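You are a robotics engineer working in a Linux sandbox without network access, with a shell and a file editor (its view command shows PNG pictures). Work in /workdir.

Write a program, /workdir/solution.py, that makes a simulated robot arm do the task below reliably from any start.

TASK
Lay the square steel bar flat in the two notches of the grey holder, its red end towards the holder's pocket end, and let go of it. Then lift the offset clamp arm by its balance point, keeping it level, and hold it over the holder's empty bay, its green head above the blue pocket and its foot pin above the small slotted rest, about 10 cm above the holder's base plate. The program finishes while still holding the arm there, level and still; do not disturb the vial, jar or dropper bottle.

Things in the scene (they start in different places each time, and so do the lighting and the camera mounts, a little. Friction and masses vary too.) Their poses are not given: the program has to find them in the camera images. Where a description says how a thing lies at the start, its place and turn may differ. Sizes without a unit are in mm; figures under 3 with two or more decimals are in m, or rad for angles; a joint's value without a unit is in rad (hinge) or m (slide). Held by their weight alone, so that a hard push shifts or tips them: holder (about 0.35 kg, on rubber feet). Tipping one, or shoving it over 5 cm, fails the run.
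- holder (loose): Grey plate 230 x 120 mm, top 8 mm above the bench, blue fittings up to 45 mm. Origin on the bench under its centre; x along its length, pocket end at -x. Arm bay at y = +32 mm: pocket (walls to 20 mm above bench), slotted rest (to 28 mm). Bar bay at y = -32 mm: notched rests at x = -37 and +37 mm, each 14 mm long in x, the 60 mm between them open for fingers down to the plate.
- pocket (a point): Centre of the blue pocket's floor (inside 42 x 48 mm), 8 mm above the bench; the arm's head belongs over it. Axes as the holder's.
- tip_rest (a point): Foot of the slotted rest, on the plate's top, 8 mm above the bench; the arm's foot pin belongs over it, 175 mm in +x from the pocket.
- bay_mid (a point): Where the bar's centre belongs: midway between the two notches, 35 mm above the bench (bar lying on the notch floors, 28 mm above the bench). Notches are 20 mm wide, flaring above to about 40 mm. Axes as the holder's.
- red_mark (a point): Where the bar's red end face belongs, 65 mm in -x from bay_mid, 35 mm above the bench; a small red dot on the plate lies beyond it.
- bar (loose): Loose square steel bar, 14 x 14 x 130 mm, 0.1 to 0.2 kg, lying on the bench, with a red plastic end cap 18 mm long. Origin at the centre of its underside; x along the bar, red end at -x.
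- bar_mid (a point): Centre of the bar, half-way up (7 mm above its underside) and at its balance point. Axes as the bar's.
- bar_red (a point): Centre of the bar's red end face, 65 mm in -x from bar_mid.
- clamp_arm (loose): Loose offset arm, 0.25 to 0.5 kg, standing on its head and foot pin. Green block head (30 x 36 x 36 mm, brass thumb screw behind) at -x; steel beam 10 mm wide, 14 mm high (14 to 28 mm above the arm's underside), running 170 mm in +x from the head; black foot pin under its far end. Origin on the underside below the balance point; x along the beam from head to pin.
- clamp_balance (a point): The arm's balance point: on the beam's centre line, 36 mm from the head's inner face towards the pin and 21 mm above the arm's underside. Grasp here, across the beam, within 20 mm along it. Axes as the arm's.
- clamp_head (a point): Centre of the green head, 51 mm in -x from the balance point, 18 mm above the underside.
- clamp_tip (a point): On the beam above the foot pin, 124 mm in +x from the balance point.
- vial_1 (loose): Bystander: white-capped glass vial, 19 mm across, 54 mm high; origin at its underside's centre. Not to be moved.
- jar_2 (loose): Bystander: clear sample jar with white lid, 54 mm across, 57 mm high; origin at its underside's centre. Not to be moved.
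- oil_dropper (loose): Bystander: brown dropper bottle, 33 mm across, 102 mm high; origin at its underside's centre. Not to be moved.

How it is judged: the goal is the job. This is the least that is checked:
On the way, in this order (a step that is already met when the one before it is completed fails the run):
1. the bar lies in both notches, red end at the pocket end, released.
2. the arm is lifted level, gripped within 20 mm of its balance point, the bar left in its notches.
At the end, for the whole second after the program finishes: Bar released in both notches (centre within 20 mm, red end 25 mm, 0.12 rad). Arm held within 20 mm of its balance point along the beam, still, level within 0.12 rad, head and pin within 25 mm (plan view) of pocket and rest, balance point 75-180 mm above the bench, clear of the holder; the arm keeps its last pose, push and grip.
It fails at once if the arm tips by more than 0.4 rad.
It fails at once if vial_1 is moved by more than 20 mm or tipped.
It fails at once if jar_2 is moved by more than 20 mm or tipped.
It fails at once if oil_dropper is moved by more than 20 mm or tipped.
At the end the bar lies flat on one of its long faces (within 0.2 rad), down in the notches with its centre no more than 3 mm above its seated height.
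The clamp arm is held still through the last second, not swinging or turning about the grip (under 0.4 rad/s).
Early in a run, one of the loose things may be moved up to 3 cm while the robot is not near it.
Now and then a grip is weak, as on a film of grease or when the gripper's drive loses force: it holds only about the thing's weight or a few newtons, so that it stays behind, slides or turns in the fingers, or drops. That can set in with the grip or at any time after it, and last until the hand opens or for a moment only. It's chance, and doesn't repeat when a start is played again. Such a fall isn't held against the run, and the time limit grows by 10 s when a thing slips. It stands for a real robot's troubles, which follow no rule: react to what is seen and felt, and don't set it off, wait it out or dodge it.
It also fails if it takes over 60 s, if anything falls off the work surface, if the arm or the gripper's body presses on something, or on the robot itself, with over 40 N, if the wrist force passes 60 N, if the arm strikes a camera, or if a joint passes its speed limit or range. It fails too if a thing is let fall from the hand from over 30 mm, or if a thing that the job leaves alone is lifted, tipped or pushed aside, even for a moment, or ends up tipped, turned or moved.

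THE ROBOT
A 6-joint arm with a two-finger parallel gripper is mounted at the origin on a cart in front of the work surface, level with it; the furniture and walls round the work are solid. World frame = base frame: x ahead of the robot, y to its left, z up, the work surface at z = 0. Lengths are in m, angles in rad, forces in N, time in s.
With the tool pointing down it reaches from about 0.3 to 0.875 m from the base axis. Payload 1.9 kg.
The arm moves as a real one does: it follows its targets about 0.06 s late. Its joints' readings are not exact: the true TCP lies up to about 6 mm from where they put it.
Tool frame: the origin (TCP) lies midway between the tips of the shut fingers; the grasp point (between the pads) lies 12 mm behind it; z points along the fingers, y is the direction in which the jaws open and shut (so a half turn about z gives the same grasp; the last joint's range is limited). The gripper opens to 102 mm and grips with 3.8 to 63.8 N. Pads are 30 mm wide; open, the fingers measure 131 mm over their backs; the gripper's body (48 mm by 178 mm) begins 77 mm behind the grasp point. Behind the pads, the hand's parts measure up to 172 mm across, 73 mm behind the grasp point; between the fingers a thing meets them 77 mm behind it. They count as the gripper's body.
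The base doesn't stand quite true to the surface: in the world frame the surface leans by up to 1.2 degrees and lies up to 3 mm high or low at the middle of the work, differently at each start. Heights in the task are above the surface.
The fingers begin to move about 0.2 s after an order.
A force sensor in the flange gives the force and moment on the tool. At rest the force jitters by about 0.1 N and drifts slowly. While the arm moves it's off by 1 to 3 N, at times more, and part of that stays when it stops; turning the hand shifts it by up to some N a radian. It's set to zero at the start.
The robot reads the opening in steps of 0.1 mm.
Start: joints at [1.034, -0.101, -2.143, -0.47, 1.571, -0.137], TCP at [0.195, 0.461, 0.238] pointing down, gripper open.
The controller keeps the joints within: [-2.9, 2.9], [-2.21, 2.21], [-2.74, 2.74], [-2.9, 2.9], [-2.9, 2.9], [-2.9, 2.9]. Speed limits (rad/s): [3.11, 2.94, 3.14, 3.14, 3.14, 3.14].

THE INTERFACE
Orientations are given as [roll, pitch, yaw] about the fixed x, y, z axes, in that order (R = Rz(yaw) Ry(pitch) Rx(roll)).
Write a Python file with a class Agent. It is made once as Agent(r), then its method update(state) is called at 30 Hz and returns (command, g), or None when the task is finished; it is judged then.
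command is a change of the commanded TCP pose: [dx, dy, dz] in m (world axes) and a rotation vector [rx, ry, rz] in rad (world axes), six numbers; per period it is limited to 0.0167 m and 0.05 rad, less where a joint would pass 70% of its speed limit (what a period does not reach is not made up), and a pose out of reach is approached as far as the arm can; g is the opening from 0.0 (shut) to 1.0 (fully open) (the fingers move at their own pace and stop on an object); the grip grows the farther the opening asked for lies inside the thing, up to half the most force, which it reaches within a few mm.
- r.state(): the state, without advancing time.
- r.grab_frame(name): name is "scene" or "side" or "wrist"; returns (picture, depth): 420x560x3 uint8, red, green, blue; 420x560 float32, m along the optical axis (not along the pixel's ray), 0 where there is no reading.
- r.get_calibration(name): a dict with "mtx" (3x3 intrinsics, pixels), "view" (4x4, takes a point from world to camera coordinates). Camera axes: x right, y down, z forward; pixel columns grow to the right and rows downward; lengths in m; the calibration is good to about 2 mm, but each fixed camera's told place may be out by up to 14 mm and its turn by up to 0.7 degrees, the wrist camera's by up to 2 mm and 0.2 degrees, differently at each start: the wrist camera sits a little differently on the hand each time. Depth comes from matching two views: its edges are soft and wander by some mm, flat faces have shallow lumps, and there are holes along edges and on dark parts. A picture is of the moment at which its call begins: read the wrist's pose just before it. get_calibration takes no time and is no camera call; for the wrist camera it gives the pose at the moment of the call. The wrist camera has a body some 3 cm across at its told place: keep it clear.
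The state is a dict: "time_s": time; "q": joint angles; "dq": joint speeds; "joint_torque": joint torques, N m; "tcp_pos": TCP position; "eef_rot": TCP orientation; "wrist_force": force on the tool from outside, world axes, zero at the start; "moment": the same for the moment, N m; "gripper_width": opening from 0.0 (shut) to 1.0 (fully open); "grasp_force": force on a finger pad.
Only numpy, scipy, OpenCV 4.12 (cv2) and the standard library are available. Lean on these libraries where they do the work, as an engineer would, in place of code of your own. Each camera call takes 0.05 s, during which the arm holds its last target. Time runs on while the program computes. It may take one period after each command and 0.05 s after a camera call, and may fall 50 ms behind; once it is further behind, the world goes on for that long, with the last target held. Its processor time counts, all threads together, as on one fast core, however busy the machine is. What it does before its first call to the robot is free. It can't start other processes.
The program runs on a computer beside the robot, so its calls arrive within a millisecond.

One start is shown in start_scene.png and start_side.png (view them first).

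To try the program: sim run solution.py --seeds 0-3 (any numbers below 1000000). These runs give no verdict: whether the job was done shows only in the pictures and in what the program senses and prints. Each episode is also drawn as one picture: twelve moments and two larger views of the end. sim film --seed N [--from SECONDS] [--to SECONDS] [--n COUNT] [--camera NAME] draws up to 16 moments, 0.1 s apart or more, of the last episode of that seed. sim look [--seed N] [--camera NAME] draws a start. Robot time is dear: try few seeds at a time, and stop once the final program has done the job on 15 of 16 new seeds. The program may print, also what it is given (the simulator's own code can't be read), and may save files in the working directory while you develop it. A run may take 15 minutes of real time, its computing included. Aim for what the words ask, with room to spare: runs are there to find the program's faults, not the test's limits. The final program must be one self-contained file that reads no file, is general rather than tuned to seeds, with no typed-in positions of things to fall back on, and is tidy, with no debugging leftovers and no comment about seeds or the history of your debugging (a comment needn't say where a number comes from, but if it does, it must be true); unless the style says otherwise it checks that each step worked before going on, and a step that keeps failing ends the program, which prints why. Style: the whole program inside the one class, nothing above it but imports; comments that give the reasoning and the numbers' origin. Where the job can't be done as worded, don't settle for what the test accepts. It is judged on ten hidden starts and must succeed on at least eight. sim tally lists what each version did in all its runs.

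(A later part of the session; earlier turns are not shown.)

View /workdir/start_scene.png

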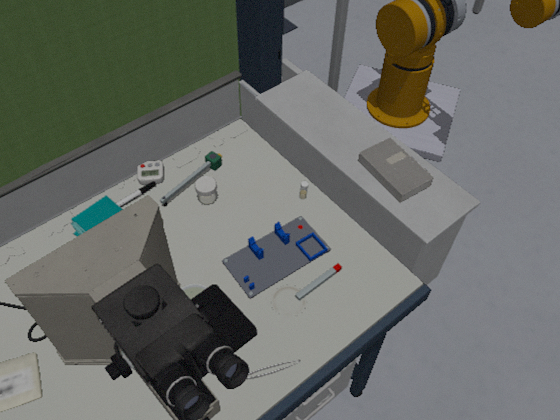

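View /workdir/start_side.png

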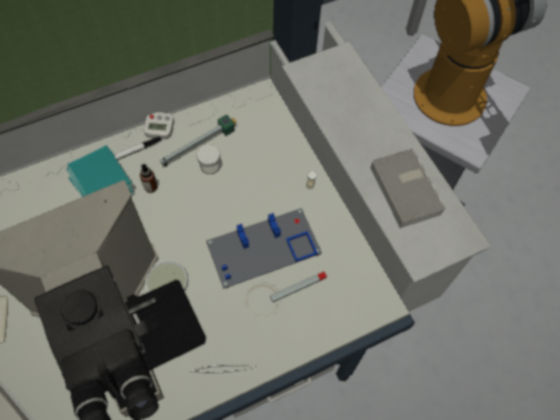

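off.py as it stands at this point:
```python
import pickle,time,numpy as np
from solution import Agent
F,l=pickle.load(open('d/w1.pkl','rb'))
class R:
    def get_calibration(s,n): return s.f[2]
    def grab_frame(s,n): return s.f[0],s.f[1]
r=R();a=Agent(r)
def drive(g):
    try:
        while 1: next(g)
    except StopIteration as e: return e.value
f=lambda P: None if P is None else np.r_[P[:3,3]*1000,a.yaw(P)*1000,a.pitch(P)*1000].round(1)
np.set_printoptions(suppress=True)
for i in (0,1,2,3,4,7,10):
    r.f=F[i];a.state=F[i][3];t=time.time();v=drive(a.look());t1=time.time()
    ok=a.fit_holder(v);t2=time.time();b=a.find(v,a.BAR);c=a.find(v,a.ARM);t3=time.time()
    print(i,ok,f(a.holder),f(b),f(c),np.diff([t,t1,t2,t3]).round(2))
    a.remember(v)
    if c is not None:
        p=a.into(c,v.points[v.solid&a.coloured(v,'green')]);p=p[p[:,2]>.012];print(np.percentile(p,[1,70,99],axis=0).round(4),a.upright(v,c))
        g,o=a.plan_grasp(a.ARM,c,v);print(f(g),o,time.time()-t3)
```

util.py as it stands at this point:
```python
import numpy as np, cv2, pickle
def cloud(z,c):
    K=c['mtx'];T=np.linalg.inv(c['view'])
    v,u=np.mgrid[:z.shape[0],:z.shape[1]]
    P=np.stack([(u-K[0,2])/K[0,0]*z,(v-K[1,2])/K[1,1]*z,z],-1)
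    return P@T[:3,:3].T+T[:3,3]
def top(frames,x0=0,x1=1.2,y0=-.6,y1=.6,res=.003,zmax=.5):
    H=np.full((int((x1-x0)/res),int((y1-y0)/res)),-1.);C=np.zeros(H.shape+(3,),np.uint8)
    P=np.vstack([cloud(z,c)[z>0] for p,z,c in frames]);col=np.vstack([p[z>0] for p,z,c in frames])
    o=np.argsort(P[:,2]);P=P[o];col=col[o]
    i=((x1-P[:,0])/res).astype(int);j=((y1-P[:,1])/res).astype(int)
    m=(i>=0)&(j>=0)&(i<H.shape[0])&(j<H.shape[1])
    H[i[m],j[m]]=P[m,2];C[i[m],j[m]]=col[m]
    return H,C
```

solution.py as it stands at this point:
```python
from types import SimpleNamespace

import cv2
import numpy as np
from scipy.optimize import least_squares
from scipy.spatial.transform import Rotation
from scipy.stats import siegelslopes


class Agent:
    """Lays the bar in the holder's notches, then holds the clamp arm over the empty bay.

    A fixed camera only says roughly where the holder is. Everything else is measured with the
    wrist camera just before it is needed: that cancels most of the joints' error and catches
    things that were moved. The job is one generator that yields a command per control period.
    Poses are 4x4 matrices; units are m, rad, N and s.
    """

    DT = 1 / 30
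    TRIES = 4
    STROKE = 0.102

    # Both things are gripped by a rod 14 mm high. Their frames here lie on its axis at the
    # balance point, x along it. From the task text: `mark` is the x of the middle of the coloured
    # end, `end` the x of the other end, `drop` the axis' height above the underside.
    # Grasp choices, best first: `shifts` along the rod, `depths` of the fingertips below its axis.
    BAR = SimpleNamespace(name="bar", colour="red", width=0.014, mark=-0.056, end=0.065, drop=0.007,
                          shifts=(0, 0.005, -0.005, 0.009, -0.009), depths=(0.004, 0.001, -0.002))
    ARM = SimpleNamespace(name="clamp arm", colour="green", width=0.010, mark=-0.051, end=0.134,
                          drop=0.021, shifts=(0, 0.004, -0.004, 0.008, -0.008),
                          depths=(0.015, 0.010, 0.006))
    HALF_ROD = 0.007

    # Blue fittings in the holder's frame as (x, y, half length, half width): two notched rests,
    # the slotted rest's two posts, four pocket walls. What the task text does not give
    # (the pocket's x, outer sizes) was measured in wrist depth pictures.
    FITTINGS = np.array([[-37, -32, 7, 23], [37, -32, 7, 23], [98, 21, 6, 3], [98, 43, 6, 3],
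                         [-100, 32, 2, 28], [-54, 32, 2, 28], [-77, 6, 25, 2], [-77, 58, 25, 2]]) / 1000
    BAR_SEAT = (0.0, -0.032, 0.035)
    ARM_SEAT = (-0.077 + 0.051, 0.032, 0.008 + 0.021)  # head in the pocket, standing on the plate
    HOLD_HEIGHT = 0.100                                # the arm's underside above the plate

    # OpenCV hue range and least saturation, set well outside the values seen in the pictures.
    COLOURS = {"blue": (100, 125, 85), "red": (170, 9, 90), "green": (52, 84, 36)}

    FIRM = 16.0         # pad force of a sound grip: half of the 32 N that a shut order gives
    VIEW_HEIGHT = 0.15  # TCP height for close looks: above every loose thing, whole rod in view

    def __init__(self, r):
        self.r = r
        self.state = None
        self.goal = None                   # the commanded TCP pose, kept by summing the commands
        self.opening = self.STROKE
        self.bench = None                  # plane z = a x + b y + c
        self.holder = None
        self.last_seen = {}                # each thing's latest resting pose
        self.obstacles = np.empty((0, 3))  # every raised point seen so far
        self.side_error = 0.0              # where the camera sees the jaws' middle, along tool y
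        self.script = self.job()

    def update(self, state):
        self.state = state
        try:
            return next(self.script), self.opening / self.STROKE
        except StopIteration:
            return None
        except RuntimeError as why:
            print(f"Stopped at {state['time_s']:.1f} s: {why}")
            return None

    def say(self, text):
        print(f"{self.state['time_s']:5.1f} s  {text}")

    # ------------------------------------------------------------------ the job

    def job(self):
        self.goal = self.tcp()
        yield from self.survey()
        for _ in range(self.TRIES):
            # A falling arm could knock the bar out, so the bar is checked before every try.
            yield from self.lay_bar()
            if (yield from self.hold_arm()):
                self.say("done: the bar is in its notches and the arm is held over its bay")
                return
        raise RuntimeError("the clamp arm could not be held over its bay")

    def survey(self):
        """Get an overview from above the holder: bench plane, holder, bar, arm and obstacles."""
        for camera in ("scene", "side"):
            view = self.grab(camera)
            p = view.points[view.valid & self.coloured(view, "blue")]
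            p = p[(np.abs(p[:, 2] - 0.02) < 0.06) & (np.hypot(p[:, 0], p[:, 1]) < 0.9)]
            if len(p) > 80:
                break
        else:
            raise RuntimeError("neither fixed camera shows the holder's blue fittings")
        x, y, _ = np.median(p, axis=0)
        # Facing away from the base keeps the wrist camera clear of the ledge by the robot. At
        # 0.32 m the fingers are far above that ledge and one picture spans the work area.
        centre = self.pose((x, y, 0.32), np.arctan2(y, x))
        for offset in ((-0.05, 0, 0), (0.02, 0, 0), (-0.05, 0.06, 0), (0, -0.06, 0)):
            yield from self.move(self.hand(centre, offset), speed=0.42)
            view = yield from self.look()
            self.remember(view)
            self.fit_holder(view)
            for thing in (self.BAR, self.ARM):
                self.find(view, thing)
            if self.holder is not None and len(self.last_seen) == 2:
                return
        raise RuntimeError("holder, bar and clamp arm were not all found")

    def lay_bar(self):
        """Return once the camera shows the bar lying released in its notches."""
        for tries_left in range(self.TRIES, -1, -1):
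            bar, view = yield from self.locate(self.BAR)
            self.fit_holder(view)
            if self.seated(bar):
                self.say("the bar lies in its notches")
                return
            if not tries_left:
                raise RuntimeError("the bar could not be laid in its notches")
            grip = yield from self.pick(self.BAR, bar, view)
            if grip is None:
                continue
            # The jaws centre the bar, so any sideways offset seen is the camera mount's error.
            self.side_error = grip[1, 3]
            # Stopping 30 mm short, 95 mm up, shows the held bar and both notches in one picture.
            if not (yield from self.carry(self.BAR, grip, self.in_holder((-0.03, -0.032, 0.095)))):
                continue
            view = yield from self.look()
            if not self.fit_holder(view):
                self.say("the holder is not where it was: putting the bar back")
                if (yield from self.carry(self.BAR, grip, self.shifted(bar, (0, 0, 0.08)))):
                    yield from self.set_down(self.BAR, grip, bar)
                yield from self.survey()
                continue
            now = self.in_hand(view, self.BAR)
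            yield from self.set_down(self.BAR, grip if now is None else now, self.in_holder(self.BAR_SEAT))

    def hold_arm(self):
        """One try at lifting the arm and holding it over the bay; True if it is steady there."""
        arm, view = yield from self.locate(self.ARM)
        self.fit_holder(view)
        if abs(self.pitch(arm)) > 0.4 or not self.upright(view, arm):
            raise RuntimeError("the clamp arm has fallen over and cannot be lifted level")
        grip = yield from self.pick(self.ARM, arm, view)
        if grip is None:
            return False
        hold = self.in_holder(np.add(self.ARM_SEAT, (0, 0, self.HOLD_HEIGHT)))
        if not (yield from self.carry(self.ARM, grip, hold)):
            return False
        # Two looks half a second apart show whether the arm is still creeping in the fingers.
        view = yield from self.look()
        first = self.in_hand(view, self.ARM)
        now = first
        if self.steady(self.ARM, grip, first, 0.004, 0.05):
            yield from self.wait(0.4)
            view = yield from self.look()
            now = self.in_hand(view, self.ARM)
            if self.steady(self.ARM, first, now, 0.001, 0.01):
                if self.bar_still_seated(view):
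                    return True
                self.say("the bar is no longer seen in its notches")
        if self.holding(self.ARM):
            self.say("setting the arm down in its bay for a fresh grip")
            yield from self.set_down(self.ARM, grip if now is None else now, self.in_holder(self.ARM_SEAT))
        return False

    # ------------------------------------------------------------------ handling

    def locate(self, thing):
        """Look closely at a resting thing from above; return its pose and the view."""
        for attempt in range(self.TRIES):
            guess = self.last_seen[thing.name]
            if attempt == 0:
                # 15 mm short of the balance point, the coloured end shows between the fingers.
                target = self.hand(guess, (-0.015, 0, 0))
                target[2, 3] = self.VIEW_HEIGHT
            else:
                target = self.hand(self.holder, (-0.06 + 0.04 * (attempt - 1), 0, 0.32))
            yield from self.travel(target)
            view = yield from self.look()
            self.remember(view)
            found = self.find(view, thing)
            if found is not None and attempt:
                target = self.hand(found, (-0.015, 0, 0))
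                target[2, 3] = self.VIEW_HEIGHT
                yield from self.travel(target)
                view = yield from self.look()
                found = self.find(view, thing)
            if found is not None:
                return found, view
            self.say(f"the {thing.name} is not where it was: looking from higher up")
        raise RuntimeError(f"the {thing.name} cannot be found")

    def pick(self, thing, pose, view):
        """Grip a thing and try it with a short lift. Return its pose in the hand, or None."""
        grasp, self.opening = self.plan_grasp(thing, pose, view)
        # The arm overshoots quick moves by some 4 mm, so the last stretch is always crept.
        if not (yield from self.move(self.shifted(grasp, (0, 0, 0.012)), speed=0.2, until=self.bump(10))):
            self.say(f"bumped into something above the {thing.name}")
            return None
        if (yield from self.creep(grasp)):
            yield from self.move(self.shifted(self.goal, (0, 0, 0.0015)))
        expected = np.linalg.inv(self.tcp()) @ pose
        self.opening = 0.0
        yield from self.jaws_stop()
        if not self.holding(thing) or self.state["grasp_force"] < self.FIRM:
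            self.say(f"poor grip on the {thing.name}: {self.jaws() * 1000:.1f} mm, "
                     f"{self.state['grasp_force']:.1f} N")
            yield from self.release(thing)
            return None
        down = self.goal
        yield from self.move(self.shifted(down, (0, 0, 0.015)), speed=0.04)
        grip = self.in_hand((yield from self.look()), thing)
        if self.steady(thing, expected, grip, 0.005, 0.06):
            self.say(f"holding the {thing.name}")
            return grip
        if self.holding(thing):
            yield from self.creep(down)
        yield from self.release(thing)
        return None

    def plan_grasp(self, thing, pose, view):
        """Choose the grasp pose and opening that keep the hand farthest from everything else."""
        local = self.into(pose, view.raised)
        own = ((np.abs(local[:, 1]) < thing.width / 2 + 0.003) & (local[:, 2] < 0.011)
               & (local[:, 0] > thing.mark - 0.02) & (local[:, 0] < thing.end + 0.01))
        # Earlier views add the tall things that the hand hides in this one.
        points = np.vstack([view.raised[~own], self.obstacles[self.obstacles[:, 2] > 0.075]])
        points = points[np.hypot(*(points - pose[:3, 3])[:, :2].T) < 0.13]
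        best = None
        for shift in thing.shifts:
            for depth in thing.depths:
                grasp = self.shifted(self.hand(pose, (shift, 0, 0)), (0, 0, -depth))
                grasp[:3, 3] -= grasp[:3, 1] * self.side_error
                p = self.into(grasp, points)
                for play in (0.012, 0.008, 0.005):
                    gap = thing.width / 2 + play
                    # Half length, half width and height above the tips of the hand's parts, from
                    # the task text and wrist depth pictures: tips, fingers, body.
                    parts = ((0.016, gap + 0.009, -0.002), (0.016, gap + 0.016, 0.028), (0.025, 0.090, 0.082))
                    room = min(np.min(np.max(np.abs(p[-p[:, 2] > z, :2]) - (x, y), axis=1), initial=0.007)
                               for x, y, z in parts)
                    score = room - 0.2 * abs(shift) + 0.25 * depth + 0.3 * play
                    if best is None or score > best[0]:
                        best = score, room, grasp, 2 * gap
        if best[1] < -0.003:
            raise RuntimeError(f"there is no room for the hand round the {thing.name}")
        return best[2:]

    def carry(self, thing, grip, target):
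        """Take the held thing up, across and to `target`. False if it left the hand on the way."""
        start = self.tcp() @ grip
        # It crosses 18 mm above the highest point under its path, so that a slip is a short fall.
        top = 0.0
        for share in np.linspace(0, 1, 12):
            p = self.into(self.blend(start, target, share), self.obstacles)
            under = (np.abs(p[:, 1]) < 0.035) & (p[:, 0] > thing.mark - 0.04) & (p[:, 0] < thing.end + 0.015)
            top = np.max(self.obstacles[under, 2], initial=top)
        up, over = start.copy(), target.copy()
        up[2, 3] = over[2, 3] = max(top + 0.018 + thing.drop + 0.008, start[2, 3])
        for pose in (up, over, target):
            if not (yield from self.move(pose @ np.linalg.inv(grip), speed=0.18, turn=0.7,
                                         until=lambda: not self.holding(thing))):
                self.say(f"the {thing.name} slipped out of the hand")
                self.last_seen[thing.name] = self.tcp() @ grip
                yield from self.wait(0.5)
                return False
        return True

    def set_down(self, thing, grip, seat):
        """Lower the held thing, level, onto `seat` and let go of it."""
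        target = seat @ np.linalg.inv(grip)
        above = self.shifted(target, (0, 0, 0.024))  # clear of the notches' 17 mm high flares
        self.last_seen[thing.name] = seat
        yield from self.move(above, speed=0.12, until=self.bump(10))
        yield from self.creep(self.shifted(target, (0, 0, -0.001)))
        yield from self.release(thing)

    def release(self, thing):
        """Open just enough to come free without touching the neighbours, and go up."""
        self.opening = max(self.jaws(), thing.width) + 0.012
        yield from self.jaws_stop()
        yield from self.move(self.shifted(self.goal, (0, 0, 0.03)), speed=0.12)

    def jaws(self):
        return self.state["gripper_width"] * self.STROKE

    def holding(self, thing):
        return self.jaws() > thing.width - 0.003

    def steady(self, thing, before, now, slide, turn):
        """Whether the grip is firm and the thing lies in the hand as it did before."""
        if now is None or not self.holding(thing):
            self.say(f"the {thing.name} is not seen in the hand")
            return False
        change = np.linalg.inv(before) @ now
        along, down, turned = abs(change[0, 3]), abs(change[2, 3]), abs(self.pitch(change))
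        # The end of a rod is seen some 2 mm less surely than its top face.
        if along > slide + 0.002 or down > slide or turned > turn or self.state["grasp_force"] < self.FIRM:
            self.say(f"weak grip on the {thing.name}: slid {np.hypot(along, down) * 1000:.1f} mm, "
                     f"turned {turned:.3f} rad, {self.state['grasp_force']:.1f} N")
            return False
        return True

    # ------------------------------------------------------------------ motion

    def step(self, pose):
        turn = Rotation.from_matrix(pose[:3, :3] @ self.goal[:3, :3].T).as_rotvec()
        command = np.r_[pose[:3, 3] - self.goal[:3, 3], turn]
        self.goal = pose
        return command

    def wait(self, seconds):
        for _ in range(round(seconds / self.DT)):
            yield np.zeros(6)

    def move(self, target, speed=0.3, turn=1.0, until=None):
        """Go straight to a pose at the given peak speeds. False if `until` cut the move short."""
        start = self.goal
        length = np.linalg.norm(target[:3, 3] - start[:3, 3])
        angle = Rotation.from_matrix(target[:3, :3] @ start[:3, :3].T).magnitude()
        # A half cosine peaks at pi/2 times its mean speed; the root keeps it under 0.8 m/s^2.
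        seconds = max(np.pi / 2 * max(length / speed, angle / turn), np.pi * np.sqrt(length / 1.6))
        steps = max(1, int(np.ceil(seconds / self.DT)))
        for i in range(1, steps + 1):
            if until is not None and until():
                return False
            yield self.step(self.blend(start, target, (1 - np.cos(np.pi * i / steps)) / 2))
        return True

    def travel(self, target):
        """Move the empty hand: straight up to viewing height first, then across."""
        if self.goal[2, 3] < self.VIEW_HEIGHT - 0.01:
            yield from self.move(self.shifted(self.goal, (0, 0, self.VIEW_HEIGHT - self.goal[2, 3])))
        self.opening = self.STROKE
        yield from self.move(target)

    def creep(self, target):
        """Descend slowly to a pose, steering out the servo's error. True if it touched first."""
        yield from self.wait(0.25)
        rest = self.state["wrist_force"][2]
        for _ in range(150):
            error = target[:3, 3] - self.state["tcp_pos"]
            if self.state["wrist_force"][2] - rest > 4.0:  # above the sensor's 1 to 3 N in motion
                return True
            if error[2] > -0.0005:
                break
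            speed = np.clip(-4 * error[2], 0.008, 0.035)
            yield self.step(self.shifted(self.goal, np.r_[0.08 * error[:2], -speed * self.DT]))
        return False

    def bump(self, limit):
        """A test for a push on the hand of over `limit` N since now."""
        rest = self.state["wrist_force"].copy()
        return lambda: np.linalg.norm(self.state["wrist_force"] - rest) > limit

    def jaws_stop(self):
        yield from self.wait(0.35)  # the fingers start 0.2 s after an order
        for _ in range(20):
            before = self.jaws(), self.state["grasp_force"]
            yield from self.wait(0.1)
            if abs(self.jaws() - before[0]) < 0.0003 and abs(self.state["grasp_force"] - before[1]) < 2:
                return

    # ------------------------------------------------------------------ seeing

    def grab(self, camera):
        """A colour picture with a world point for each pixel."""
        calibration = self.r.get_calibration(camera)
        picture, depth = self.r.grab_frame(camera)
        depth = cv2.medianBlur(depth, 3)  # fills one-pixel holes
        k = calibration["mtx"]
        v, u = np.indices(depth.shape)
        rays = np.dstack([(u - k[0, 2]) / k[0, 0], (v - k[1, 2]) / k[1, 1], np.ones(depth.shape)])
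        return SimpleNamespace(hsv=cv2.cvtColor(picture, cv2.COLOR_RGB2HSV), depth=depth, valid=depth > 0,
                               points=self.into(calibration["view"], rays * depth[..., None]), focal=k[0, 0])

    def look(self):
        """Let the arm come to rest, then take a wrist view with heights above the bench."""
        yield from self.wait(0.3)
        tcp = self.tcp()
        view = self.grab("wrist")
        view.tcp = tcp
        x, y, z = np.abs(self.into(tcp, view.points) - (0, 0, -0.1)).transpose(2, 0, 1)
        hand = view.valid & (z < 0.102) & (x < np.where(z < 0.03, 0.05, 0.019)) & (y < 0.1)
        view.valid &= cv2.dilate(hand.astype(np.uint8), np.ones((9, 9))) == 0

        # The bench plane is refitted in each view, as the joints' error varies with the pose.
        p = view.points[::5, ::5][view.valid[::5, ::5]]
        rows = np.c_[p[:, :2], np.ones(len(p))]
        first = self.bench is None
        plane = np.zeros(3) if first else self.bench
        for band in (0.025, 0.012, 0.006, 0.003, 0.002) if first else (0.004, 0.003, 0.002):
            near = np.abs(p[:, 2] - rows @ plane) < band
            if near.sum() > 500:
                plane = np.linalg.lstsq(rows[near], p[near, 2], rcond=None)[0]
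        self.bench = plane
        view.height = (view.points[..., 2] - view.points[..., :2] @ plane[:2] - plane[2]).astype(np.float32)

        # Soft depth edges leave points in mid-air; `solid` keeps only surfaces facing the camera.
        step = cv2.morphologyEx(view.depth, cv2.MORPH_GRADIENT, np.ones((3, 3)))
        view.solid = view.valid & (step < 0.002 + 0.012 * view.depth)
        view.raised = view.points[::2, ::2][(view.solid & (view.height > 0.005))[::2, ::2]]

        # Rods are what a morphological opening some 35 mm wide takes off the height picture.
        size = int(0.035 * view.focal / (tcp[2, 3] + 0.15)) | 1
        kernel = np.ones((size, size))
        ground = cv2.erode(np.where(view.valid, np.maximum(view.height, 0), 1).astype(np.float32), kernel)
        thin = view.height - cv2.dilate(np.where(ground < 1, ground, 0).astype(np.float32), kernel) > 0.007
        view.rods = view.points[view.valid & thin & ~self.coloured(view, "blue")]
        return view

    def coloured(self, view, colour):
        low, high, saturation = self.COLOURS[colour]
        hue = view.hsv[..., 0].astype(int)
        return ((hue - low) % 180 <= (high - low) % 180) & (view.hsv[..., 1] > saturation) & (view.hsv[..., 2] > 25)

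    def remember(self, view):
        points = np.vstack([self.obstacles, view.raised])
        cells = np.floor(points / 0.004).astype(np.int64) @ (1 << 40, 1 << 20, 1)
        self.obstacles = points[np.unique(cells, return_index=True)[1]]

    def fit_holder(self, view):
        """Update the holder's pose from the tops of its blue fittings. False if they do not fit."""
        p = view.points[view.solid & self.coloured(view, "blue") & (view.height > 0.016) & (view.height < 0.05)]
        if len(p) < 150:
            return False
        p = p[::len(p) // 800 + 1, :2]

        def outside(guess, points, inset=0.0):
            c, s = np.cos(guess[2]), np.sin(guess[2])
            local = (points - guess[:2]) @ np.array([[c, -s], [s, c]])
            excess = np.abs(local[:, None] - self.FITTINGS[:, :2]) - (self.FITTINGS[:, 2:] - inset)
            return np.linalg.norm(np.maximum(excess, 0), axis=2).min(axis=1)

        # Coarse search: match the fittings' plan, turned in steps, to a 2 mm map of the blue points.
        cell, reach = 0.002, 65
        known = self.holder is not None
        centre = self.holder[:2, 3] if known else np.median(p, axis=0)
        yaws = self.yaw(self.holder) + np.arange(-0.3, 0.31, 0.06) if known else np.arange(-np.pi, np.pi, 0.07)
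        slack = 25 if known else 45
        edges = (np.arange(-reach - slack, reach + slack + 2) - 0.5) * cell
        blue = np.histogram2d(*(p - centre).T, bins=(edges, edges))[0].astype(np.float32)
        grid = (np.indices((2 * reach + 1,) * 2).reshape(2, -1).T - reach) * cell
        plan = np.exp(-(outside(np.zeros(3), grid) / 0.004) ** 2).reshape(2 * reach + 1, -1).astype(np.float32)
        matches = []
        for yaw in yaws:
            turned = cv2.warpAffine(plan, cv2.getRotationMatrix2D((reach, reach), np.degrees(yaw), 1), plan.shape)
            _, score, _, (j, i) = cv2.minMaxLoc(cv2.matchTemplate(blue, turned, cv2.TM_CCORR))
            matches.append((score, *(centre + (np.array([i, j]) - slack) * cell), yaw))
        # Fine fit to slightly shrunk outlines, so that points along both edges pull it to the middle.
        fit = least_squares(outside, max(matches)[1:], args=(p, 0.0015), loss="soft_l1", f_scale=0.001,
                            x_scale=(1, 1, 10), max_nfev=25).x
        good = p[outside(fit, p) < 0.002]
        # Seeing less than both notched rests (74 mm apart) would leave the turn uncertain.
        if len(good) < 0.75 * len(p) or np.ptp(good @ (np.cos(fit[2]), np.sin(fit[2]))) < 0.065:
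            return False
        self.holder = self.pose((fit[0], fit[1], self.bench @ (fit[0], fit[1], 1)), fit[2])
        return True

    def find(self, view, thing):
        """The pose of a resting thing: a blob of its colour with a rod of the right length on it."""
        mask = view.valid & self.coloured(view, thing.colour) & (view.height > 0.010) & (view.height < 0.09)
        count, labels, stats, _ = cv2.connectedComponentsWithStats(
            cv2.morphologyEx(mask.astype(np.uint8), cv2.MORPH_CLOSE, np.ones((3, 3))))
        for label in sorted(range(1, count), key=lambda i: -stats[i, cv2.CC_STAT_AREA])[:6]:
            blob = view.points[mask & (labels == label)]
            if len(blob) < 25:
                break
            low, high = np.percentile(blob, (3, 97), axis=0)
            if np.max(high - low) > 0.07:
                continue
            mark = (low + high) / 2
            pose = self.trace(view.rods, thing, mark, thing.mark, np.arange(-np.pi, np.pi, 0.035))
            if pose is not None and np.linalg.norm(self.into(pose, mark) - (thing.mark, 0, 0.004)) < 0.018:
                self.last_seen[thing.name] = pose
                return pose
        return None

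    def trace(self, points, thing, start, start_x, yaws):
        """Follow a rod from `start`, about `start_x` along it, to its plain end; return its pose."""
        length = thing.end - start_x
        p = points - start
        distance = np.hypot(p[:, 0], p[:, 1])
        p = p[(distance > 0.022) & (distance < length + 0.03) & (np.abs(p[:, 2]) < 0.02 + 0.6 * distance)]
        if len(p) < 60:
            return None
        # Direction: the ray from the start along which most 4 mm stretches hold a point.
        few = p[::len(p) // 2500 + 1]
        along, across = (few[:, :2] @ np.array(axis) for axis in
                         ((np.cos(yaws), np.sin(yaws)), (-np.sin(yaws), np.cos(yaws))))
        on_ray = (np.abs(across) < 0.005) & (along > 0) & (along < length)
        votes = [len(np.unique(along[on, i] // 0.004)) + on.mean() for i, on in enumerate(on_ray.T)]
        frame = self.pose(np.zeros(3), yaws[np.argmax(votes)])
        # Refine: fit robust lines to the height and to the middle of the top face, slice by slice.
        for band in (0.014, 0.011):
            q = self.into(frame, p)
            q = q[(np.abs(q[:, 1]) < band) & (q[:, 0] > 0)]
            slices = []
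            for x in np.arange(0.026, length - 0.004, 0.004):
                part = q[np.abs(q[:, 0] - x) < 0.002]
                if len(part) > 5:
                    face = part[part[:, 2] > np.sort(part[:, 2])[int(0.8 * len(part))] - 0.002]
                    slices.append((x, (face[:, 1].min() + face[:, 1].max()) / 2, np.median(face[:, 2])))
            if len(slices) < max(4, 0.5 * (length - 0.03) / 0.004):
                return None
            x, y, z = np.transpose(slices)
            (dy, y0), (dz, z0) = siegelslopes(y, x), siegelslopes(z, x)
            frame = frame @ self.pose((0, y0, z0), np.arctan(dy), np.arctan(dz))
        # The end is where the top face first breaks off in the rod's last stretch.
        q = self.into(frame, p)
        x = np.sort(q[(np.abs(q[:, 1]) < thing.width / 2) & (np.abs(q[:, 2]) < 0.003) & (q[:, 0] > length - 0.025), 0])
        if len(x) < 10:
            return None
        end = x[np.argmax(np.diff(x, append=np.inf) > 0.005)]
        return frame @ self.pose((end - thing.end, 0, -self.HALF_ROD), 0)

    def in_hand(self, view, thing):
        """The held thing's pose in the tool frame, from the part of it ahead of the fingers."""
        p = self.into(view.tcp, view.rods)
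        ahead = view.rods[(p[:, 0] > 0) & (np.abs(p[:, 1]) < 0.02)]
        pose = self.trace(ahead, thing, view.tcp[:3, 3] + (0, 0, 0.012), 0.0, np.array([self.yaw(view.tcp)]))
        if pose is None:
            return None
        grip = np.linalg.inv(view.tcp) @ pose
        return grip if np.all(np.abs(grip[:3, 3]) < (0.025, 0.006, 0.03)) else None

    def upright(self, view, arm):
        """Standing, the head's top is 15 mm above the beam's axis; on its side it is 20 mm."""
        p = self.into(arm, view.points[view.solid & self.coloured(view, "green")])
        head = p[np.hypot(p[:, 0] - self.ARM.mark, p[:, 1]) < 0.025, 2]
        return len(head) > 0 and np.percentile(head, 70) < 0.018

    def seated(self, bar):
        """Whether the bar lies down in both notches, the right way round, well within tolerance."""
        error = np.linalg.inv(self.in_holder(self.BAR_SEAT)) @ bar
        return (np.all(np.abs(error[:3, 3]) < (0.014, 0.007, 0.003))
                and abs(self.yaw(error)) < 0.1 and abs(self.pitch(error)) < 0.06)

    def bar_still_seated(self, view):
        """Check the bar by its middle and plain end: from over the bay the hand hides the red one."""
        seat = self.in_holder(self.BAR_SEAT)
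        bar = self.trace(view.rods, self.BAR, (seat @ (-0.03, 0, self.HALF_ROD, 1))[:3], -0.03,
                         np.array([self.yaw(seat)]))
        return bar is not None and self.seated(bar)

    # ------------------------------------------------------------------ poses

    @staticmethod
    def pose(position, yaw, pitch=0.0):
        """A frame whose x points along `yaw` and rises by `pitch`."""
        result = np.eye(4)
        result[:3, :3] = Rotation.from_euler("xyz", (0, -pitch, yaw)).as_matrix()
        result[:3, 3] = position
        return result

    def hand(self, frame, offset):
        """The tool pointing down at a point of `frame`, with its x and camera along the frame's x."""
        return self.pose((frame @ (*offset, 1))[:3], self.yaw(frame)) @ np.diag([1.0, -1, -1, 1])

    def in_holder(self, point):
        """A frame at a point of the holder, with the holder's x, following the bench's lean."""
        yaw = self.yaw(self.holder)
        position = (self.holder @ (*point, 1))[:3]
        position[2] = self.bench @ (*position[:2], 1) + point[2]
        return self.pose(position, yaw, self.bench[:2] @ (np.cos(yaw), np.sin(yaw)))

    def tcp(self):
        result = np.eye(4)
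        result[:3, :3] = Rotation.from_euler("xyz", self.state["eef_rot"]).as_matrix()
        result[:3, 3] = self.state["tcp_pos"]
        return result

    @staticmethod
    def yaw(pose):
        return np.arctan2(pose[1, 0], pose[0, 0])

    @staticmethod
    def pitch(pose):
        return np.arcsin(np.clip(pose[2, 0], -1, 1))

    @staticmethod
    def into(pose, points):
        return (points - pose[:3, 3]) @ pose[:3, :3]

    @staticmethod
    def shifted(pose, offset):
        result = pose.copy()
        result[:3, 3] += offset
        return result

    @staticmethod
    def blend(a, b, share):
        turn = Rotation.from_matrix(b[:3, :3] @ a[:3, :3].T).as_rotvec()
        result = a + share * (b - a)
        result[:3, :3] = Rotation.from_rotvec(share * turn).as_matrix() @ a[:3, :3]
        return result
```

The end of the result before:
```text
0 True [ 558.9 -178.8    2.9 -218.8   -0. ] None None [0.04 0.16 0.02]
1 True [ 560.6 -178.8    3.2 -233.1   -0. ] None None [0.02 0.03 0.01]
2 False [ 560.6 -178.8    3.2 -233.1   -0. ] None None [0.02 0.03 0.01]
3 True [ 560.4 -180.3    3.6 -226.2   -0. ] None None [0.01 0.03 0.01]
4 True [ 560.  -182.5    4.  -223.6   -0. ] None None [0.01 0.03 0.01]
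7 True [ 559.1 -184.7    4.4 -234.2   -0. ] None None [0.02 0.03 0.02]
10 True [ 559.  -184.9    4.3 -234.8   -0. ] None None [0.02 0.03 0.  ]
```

```bash
cd /workdir; sed -i 's|return frame @ self.pose((end - thing.end, 0, -self.HALF_ROD), 0)|return self.shifted(frame @ self.pose((end - thing.end, 0, -self.HALF_ROD), 0), start)|' solution.py; python3 off.py
```

```text
0 True [ 558.9 -178.8    2.9 -218.8   -0. ] [ 652.   -52.5    9.5 -442.1  -16.7] [ 428.7 -260.6   24.4 -333.9   -8.9] [0.03 0.15 0.02]
[[-0.0616 -0.0146  0.0123]
 [-0.0398  0.0117  0.0156]
 [-0.0354  0.0169  0.0164]] True
[ 428.7 -260.6    9.4 -333.9    0. ] 0.034 0.008894920349121094
1 True [ 560.6 -178.8    3.2 -233.1   -0. ] [ 653.7  -53.8    9.7 -445.7  -12.8] None [0.02 0.04 0.01]
2 False [ 560.6 -178.8    3.2 -233.1   -0. ] [ 653.1  -53.9    9.7 -450.4  -12.6] None [0.02 0.03 0.01]
3 True [ 560.4 -180.3    3.6 -226.2   -0. ] [ 644.8  -72.5    9.9 -460.2   -9.6] None [0.02 0.03 0.01]
4 True [ 560.  -182.5    4.  -223.6   -0. ] [ 644.7  -73.9   10.4 -445.8   -7.9] None [0.02 0.03 0.01]
7 True [ 559.1 -184.7    4.4 -234.2   -0. ] None [ 430.3 -263.5   26.6 -337.7   -7.9] [0.02 0.03 0.02]
[[-0.061  -0.0162  0.0125]
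 [-0.0395  0.0089  0.0152]
 [-0.0347  0.0155  0.0158]] True
[ 430.3 -263.5   11.6 -337.7    0. ] 0.034 0.012510299682617188
10 True [ 559.  -184.9    4.3 -234.8   -0. ] None None [0.02 0.03 0.  ]
```

```bash
cd /workdir; python3 - <<'E'
s=open('solution.py').read()
old=s[s.index("        # The arm overshoots quick"):s.index("        if (yield from self.creep(grasp)):")]
new='''        clear = yield from self.move(self.shifted(grasp, (0, 0, 0.045)), speed=0.25, until=self.bump(10))
        # A last look from close by refines the pose, and shows if the thing was moved meanwhile.
        view = yield from self.look()
        now = self.trace(view.rods, thing, self.shifted(pose, (0, 0, self.HALF_ROD))[:3, 3], 0.0,
                         np.array([self.yaw(pose)]))
        if now is None or np.linalg.norm(now[:3, 3] - pose[:3, 3]) > 0.005:
            self.say(f"the {thing.name} has moved: looking again")
            return None
        grasp = self.shifted(grasp, now[:3, 3] - pose[:3, 3])
        # The arm overshoots quick moves by some 4 mm, so the last stretch is always crept.
        if not (clear and (yield from self.move(self.shifted(grasp, (0, 0, 0.010)), speed=0.1,
                                                until=self.bump(10)))):
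            self.say(f"bumped into something above the {thing.name}")
            return None
'''
s=s.replace(old,new).replace("expected = np.linalg.inv(self.tcp()) @ pose","expected = np.linalg.inv(self.tcp()) @ now")
open('solution.py','w').write(s)
E
cat > wrap.txt <<'E'

import pickle, os
Base=Agent
class Agent(Base):
    def __init__(s,r):
        super().__init__(r); s.log=[]; s.frames=[]
    def f(s,P): return None if P is None else np.r_[P[:3,3]*1000,s.yaw(P)*1000,s.pitch(P)*1000].round(1).tolist()
    def grab(s,n):
        c=s.r.get_calibration(n);p,z=s.r.grab_frame(n);s.frames.append((p,z,c,s.state))
        real=s.r
        s.r=SimpleNamespace(get_calibration=lambda n:c,grab_frame=lambda n:(p,z))
        v=super().grab(n);s.r=real;return v
    def find(s,v,t):
        p=super().find(v,t);s.say(f'  find {t.name} {s.f(p)}');return p
    def in_hand(s,v,t):
        p=super().in_hand(v,t);s.say(f'  inhand {t.name} {s.f(p)} F={s.state["grasp_force"]:.1f} w={s.jaws()*1000:.1f}');return p
    def fit_holder(s,v):
        p=super().fit_holder(v);s.say(f'  holder {p} {s.f(s.holder)}');return p
    def seated(s,b):
        p=super().seated(b);e=np.linalg.inv(s.in_holder(s.BAR_SEAT))@b
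        if abs(e[1,3])<.04: s.say(f'  seated {p} {s.f(e)}')
        return p
    def plan_grasp(s,t,p,v):
        g,o=super().plan_grasp(t,p,v);s.say(f'  plan {s.f(np.linalg.inv(p)@g)[:3]} open {o:.3f}');return g,o
    def creep(s,t):
        x=yield from super().creep(t);s.say(f'  creep touch={x} err {((s.state["tcp_pos"]-t[:3,3])*1000).round(1)}');return x
    def fault(s,st,out): return out
    def update(s,st):
        out=super().update(st); s.log.append((st,s.goal,s.opening))
        if out is None:
            n=f'd/run_{len(os.listdir("d"))}.pkl';print(n);pickle.dump((s.frames,s.log),open(n,'wb'))
            return None
        return s.fault(st,out)
E
cat solution.py wrap.txt > dev.py; sim run dev.py --seeds 1
```

```text
seed 1: ran (51.46 s, 0.16 s of it while the program computed)
  peaks (forces smoothed over 0.04 s; joint_speed as a share of its limit): {'wrist_N': 6.9, 'joint_speed': 0.36}
  printed:
      2.9 s    holder True [559.1, -180.8, 4.0, -227.0, -0.0]
      2.9 s    find bar [654.6, -54.5, 10.1, -458.5, -11.8]
      2.9 s    find clamp arm [430.1, -261.0, 25.8, -338.4, -9.6]
      4.8 s    find bar [644.6, -71.8, 9.7, -456.9, -12.9]
      4.8 s    holder True [560.3, -179.1, 3.1, -228.1, -0.0]
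      4.8 s    plan [0.1, 0.0, -4.0] open 0.038
      7.2 s    creep touch=False err [-0.8  0.3  0.4]
      8.5 s    inhand bar [0.9, -1.2, -3.5, 0.1, 11.2] F=31.9 w=13.8
      8.5 s  holding the bar
     11.4 s    holder True [560.2, -183.2, 4.0, -225.0, -0.0]
     11.4 s    inhand bar [1.0, -1.7, -3.4, 15.4, 9.9] F=31.9 w=13.8
     13.4 s    creep touch=True err [ 0.5 -0.5  1.3]
     15.7 s    find bar [553.3, -214.8, 39.6, -201.2, -11.8]
     15.7 s    holder True [560.0, -182.5, 4.1, -223.5, -0.0]
     15.7 s    seated True [0.6, -1.0, 0.5, 22.3, -2.3]
     15.7 s  the bar lies in its notches
     16.9 s    find clamp arm [431.2, -264.0, 26.6, -337.2, -7.6]
     16.9 s    holder True [558.9, -184.7, 4.4, -234.0, -0.0]
     16.9 s    plan [0.1, -1.2, -15.0] open 0.034
     19.3 s    creep touch=False err [-1.2  1.1  0. ]
     20.6 s    inhand clamp arm [-18.8, -1.4, -14.2, 2.1, 10.9] F=31.9 w=9.9
     20.6 s  weak grip on the clamp arm: slid 20.3 mm, turned 0.006 rad, 31.9 N
     21.8 s    creep touch=True err [ 0.7 -0.6  0.5]
     24.8 s    find bar [552.3, -214.6, 39.6, -203.4, -10.4]
     24.8 s    holder True [560.0, -182.6, 4.1, -224.2, -0.0]
     24.8 s    seated True [-0.4, -0.9, 0.5, 20.8, -0.9]
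     24.8 s  the bar lies in its notches
     26.0 s    find clamp arm [433.3, -265.2, 26.6, -338.2, -8.2]
     26.0 s    holder True [558.8, -184.6, 4.4, -234.7, -0.0]
     26.0 s    plan [0.1, -1.2, -15.0] open 0.034
     28.4 s    creep touch=False err [-1.1  1.1  0.1]
     29.7 s    inhand clamp arm [-18.7, -1.3, -14.2, 1.2, 11.3] F=31.9 w=9.9
     29.7 s  weak grip on the clamp arm: slid 20.2 mm, turned 0.006 rad, 31.9 N
     30.9 s    creep touch=True err [ 0.7 -0.6  0.5]
     33.9 s    find bar [552.7, -214.8, 39.7, -205.5, -13.0]
     33.9 s    holder True [560.0, -182.5, 4.1, -226.0, -0.0]
     33.9 s    seated True [0.1, -1.1, 0.6, 20.5, -3.5]
     33.9 s  the bar lies in its notches
     35.2 s    find clamp arm [432.9, -264.9, 26.6, -340.8, -9.1]
     35.2 s    holder True [559.1, -184.4, 4.4, -232.0, -0.0]
     35.2 s    plan [0.1, -1.2, -15.0] open 0.034
     37.5 s    creep touch=False err [-1.2  1.1  0.1]
     38.9 s    inhand clamp arm [-18.9, -1.3, -14.2, 0.0, 11.9] F=31.9 w=9.9
     38.9 s  weak grip on the clamp arm: slid 20.4 mm, turned 0.005 rad, 31.9 N
     40.1 s    creep touch=True err [ 0.7 -0.6  0.5]
     43.1 s    find bar [552.3, -214.8, 39.5, -199.4, -10.7]
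     43.1 s    holder True [560.0, -182.5, 4.1, -225.1, -0.0]
     43.1 s    seated True [-0.3, -1.2, 0.4, 25.7, -1.3]
     43.1 s  the bar lies in its notches
     44.3 s    find clamp arm [433.6, -265.7, 26.7, -342.3, -8.5]
     44.3 s    holder True [559.0, -184.4, 4.4, -232.4, -0.0]
     44.3 s    plan [0.1, -1.2, -15.0] open 0.034
     46.7 s    creep touch=False err [-1.1  1.1  0.1]
     48.0 s    inhand clamp arm [-19.1, -1.1, -14.1, -0.2, 9.8] F=31.9 w=9.9
     48.0 s  weak grip on the clamp arm: slid 20.5 mm, turned 0.003 rad, 31.9 N
     49.2 s    creep touch=True err [ 0.7 -0.6  0.5]
    Stopped at 50.2 s: the clamp arm could not be held over its bay
    d/run_2.pkl
seed 1 drawn, picture: /workdir/pics/film_3_1.png
1 run
```

```bash
cd /workdir; cat > show.py <<'E'
import sys
from util import *
F,l=pickle.load(open(sys.argv[1],'rb'))
idx=[int(a) for a in sys.argv[2:]] or range(len(F))
im=[]
for i in idx:
    a=F[i][0][...,::-1].copy();cv2.putText(a,'%d t=%.1f'%(i,F[i][3]['time_s']),(5,410),0,.7,(255,255,255),2);im.append(a)
while len(im)%4: im.append(im[0]*0)
cv2.imwrite('pics/m.png',np.vstack([np.hstack(im[i:i+4]) for i in range(0,len(im),4)]))
E
python3 show.py d/run_2.pkl 1 2 3 4 5 6 7 8 9
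```

View /workdir/pics/m.png

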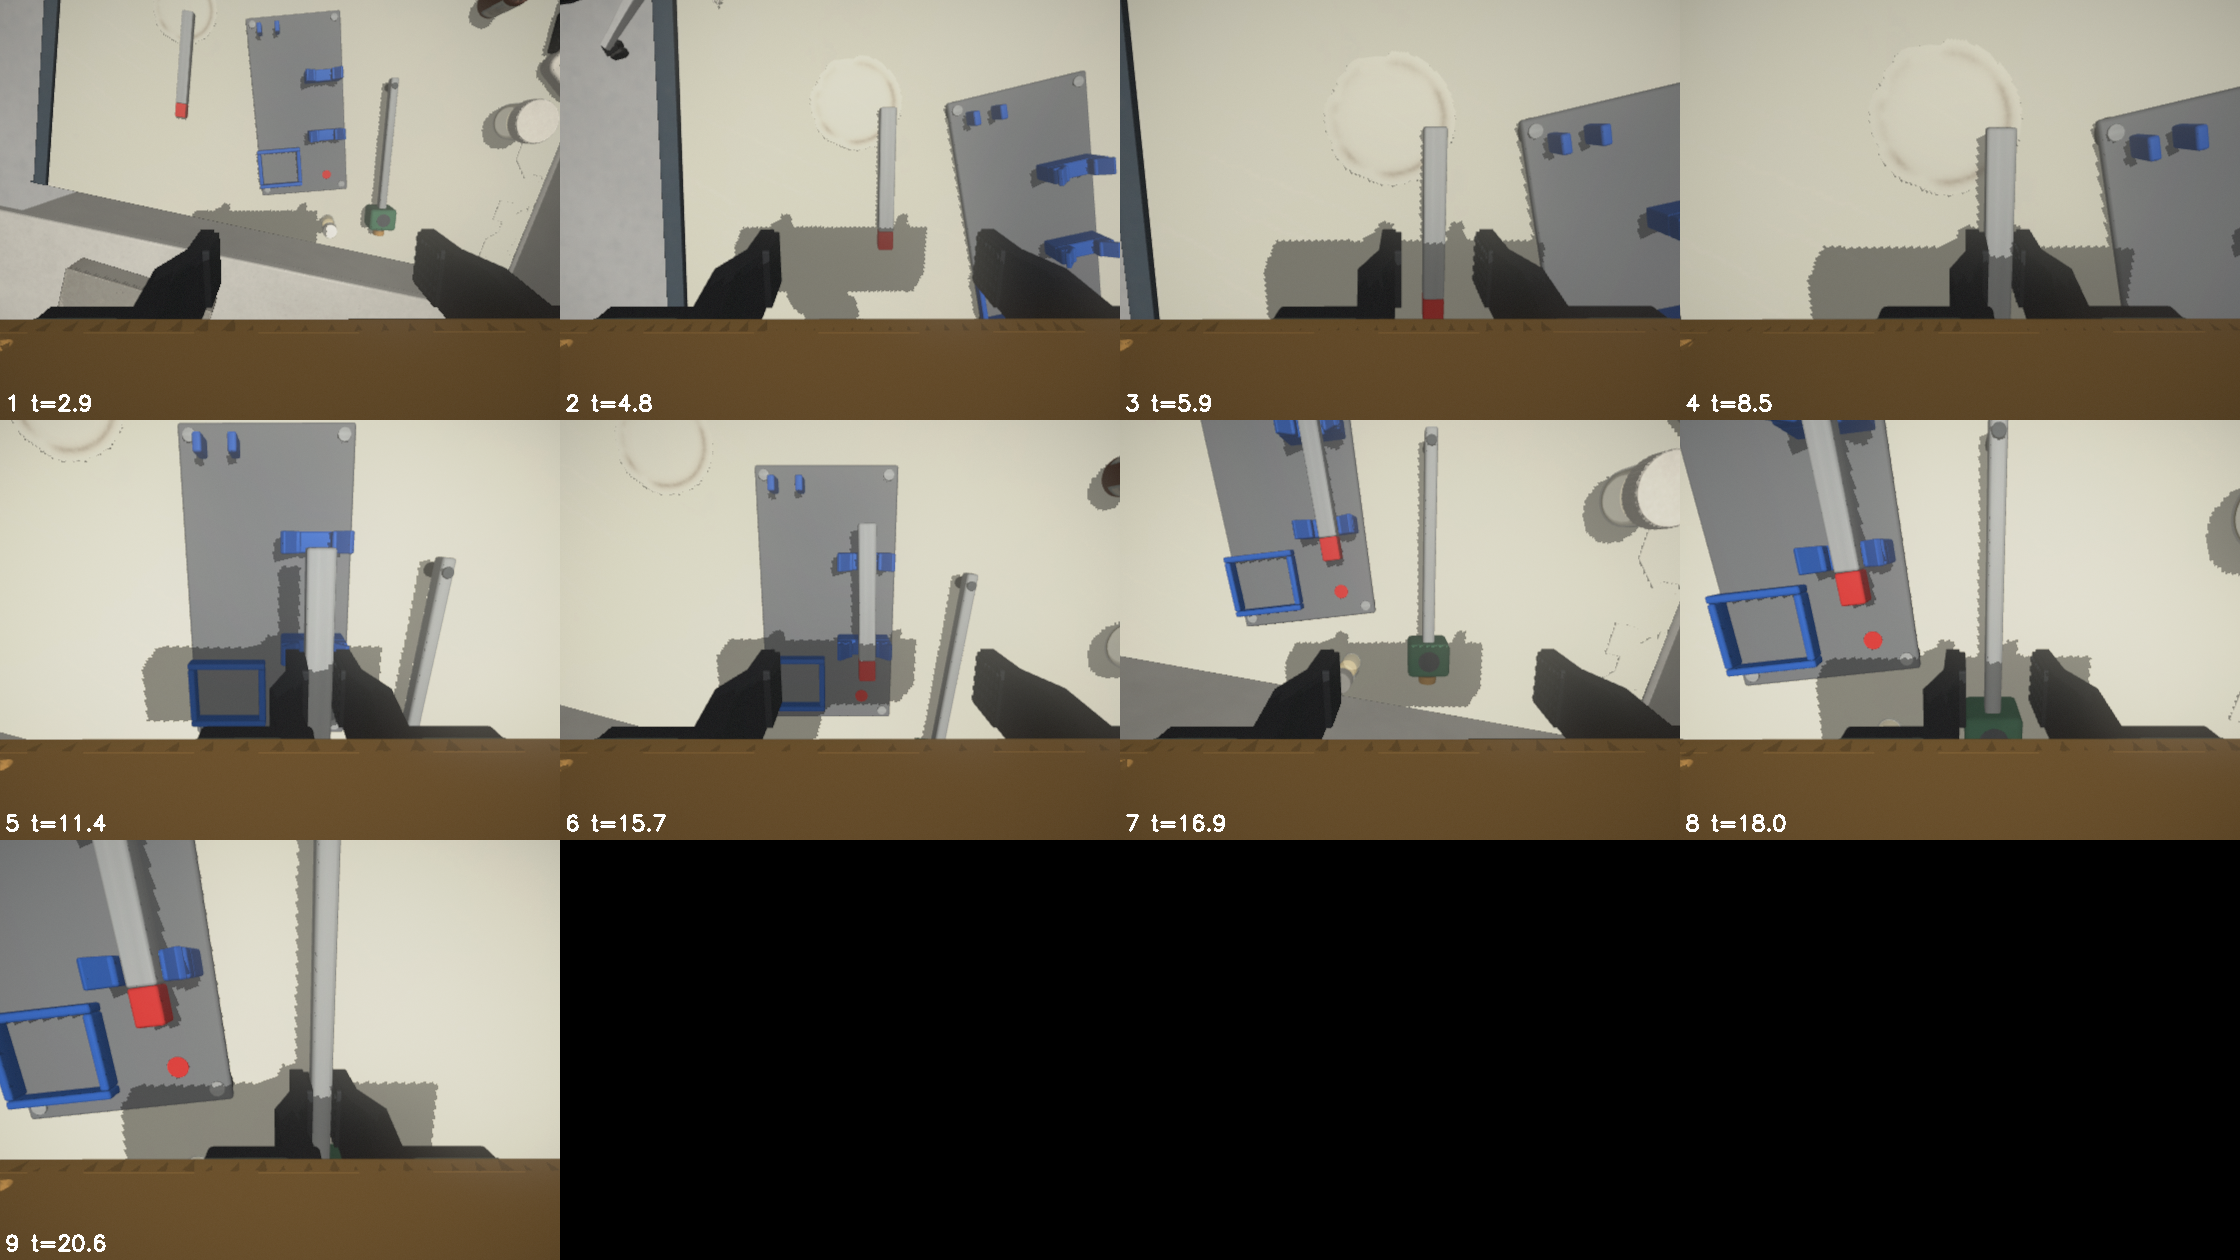

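```bash
cd /workdir; python3 - <<'E'
s=open('solution.py').read()
def rep(a,b,n=1):
    global s
    assert s.count(a)==n,(a,s.count(a))
    s=s.replace(a,b)
def between(a,b,new):
    global s
    i=s.index(a);j=s.index(b,i);s=s[:i]+new+s[j:]
between("        now = self.trace(view.rods, thing, self.shifted(pose","            self.say(f\"the {thing.name} has moved",
'''        now = self.follow(view.rods, thing, pose)
        if (now is None or np.linalg.norm(now[:3, 3] - pose[:3, 3]) > 0.005
                or (thing is self.ARM and not self.head_in_place(view, now))):
''')
rep("self.in_hand((yield from self.look()), thing)","self.in_hand((yield from self.look()), thing, expected)")
rep("self.in_hand(view, self.BAR)","self.in_hand(view, self.BAR, grip)")
rep("self.in_hand(view, self.ARM)","self.in_hand(view, self.ARM, grip)",2)
rep("not self.upright(view, arm)","not self.head_in_place(view, arm)")
between("    def locate(","    def pick(",'''    def locate(self, thing):
        """Look closely at a resting thing from above; return its pose and the view."""
        for attempt in range(self.TRIES):
            if attempt:
                self.say(f"the {thing.name} is not where it was: looking from higher up")
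                yield from self.travel(self.hand(self.holder, (0.04 * attempt - 0.09, 0, 0.32)))
                if self.find((yield from self.look()), thing) is None:
                    continue
            # From 10 mm beyond the balance point both ends are in the picture.
            target = self.hand(self.last_seen[thing.name], (0.01, 0, 0))
            target[2, 3] = self.VIEW_HEIGHT
            yield from self.travel(target)
            view = yield from self.look()
            self.remember(view)
            found = self.find(view, thing)
            if found is not None:
                return found, view
        raise RuntimeError(f"the {thing.name} cannot be found")

''')
rep('''    def trace(self, points, thing, start, start_x, yaws):
        """Follow a rod from `start`, about `start_x` along it, to its plain end; return its pose."""
        length = thing.end - start_x
''','''    def trace(self, points, thing, start, start_x, yaws, sight=np.inf):
        """Follow a rod from `start`, about `start_x` along it, to its plain end; return its pose.

        If that end is over `sight` away, `start_x` is taken on trust."""
        length = min(thing.end - start_x, sight)
''')
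rep('''        # The end is where the top''','''        if length == sight:
            return self.shifted(frame @ self.pose((-start_x, 0, -self.HALF_ROD), 0), start)
        # The end is where the top''')
between("    def in_hand(","    def seated(",'''    def follow(self, points, thing, pose):
        """Measure anew a thing expected at `pose` in or just under the hand.

        So close, the picture ends some 110 mm ahead of the fingers, short of the arm's far end."""
        return self.trace(points, thing, (pose @ (0, 0, self.HALF_ROD, 1))[:3], 0.0, np.array([self.yaw(pose)]), 0.1)

    def in_hand(self, view, thing, expected):
        """The held thing's pose in the tool frame, from the part of it ahead of the fingers."""
        p = self.into(view.tcp, view.rods)
        pose = self.follow(view.rods[(p[:, 0] > 0) & (np.abs(p[:, 1]) < 0.016)], thing, view.tcp @ expected)
        if pose is None:
            return None
        seen = np.linalg.inv(view.tcp) @ pose
        # The pads keep the rod square to them, so its side position is read mid-way along the part seen.
        position = seen[0, 3], (seen @ (0.045, 0, 0, 1))[1], seen[2, 3]
        if np.any(np.abs(position) > (0.025, 0.006, 0.03)):
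            return None
        return self.pose(position, 0, self.pitch(seen)) @ self.FLIP

    def head_in_place(self, view, arm):
        """Whether the green head's top and inner face are where a standing arm at this pose has them."""
        p = self.into(arm, view.points[view.solid & self.coloured(view, "green")])
        p = p[(np.abs(p[:, 1]) < 0.025) & (np.abs(p[:, 0] - self.ARM.mark) < 0.05)]
        if len(p) < 30:
            return False
        # Standing, the top is 15 mm above the beam's axis; lying on its side, it is 20 mm.
        return abs(np.percentile(p[:, 2], 90) - 0.015) < 0.0035 and abs(np.percentile(p[:, 0], 98) + 0.036) < 0.007

''')
rep("@ np.diag([1.0, -1, -1, 1])","@ self.FLIP")
rep("    HALF_ROD = 0.007\n","    HALF_ROD = 0.007\n    FLIP = np.diag([1.0, -1, -1, 1])  # between a thing's frame (z up) and the tool's (z down)\n")
open('solution.py','w').write(s)
w=open('wrap.txt').read().replace("def in_hand(s,v,t)","def in_hand(s,v,t,e)").replace("in_hand(v,t)","in_hand(v,t,e)")
w=w.replace("    def fault(","""    def head_in_place(s,v,a):
        p=s.into(a,v.points[v.solid&s.coloured(v,'green')]);p=p[(abs(p[:,1])<.025)&(abs(p[:,0]+.051)<.05)]
        x=super().head_in_place(v,a)
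        s.say(f'  head {x} {len(p)} '+(f'{np.percentile(p[:,2],90):.4f} {np.percentile(p[:,0],98):.4f}' if len(p) else ''));return x
    def fault(""")
open('wrap.txt','w').write(w)
E
cat solution.py wrap.txt > dev.py; sim run dev.py --seeds 19,25
```

```text
seed 19: ran (7.5 s, 0.15 s of it while the program computed)
  peaks (forces smoothed over 0.04 s; joint_speed as a share of its limit): {'wrist_N': 0.88, 'joint_speed': 0.3}
  printed:
      2.6 s    holder True [584.9, -80.3, 5.2, -586.2, -0.0]
      2.6 s    find bar [652.2, 80.7, 15.6, -725.9, 2.6]
      2.6 s    find clamp arm None
      3.8 s    holder True [585.5, -79.3, 5.0, -579.6, -0.0]
      3.8 s    find bar [652.6, 80.6, 15.7, -703.9, 5.0]
      3.8 s    find clamp arm None
      4.9 s    holder True [584.3, -79.6, 4.8, -588.6, -0.0]
      4.9 s    find bar [652.2, 79.6, 15.4, -714.4, 5.8]
      4.9 s    find clamp arm None
      6.2 s    holder True [585.9, -80.1, 5.3, -588.8, -0.0]
      6.2 s    find bar [651.9, 80.4, 15.7, -702.3, 3.6]
      6.2 s    find clamp arm None
    Stopped at 6.2 s: holder, bar and clamp arm were not all found
    d/run_3.pkl
seed 25: ran (25.65 s, 0.15 s of it while the program computed)
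  peaks (forces smoothed over 0.04 s; joint_speed as a share of its limit): {'wrist_N': 5.91, 'joint_speed': 0.33}
  printed:
      2.9 s    holder True [567.6, -202.6, 6.4, -452.6, -0.0]
      2.9 s    find bar [638.1, -54.4, 12.3, -60.7, -4.2]
      2.9 s    find clamp arm [417.7, -279.3, 27.8, -265.4, -3.0]
      4.6 s    find bar [637.7, -53.7, 11.2, -61.3, -8.1]
      4.6 s    holder True [567.7, -201.1, 4.7, -456.8, -0.0]
      4.6 s    plan [0.0, 0.0, -4.0] open 0.038
      7.0 s    creep touch=False err [-0.9  0.3  0.2]
      8.3 s    inhand bar [0.0, -1.3, -3.5, 0.0, 12.1] F=31.9 w=13.8
      8.3 s  holding the bar
     11.3 s    holder True [568.0, -206.1, 5.9, -460.3, -0.0]
     11.3 s    inhand bar [0.5, -1.3, -3.4, 0.0, 10.1] F=31.9 w=13.8
     13.3 s    creep touch=True err [ 0.6 -0.3  1. ]
     15.6 s    find bar [555.5, -234.8, 41.5, -455.5, -0.7]
     15.6 s    holder True [568.7, -205.1, 6.1, -461.0, -0.0]
     15.6 s    seated True [1.4, -0.6, 0.2, 5.5, 2.7]
     15.6 s  the bar lies in its notches
     16.9 s    find clamp arm [403.6, -264.4, 28.8, -257.9, -4.9]
     16.9 s    holder True [566.1, -207.8, 6.8, -467.9, -0.0]
     16.9 s    head True 924 0.0155 -0.0340
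     16.9 s    plan [0.1, -1.3, -15.0] open 0.034
     18.1 s    head True 1352 0.0152 -0.0340
     19.3 s    creep touch=False err [-0.9  1.  -0. ]
     20.6 s    inhand clamp arm [1.1, -1.3, -13.7, 0.0, 5.3] F=31.9 w=9.9
     20.6 s  holding the clamp arm
     23.6 s    inhand clamp arm [1.1, -1.4, -13.8, 0.0, 6.2] F=31.9 w=9.9
     24.3 s    inhand clamp arm [1.1, -1.2, -13.6, 0.0, 3.4] F=31.9 w=9.9
     24.3 s    seated True [1.1, 3.6, 0.2, 4.4, -0.0]
     24.3 s  done: the bar is in its notches and the arm is held over its bay
    d/run_4.pkl
seed 19 drawn, picture: /workdir/pics/film_5_19.png
seed 25 drawn, picture: /workdir/pics/film_5_25.png
2 run
```

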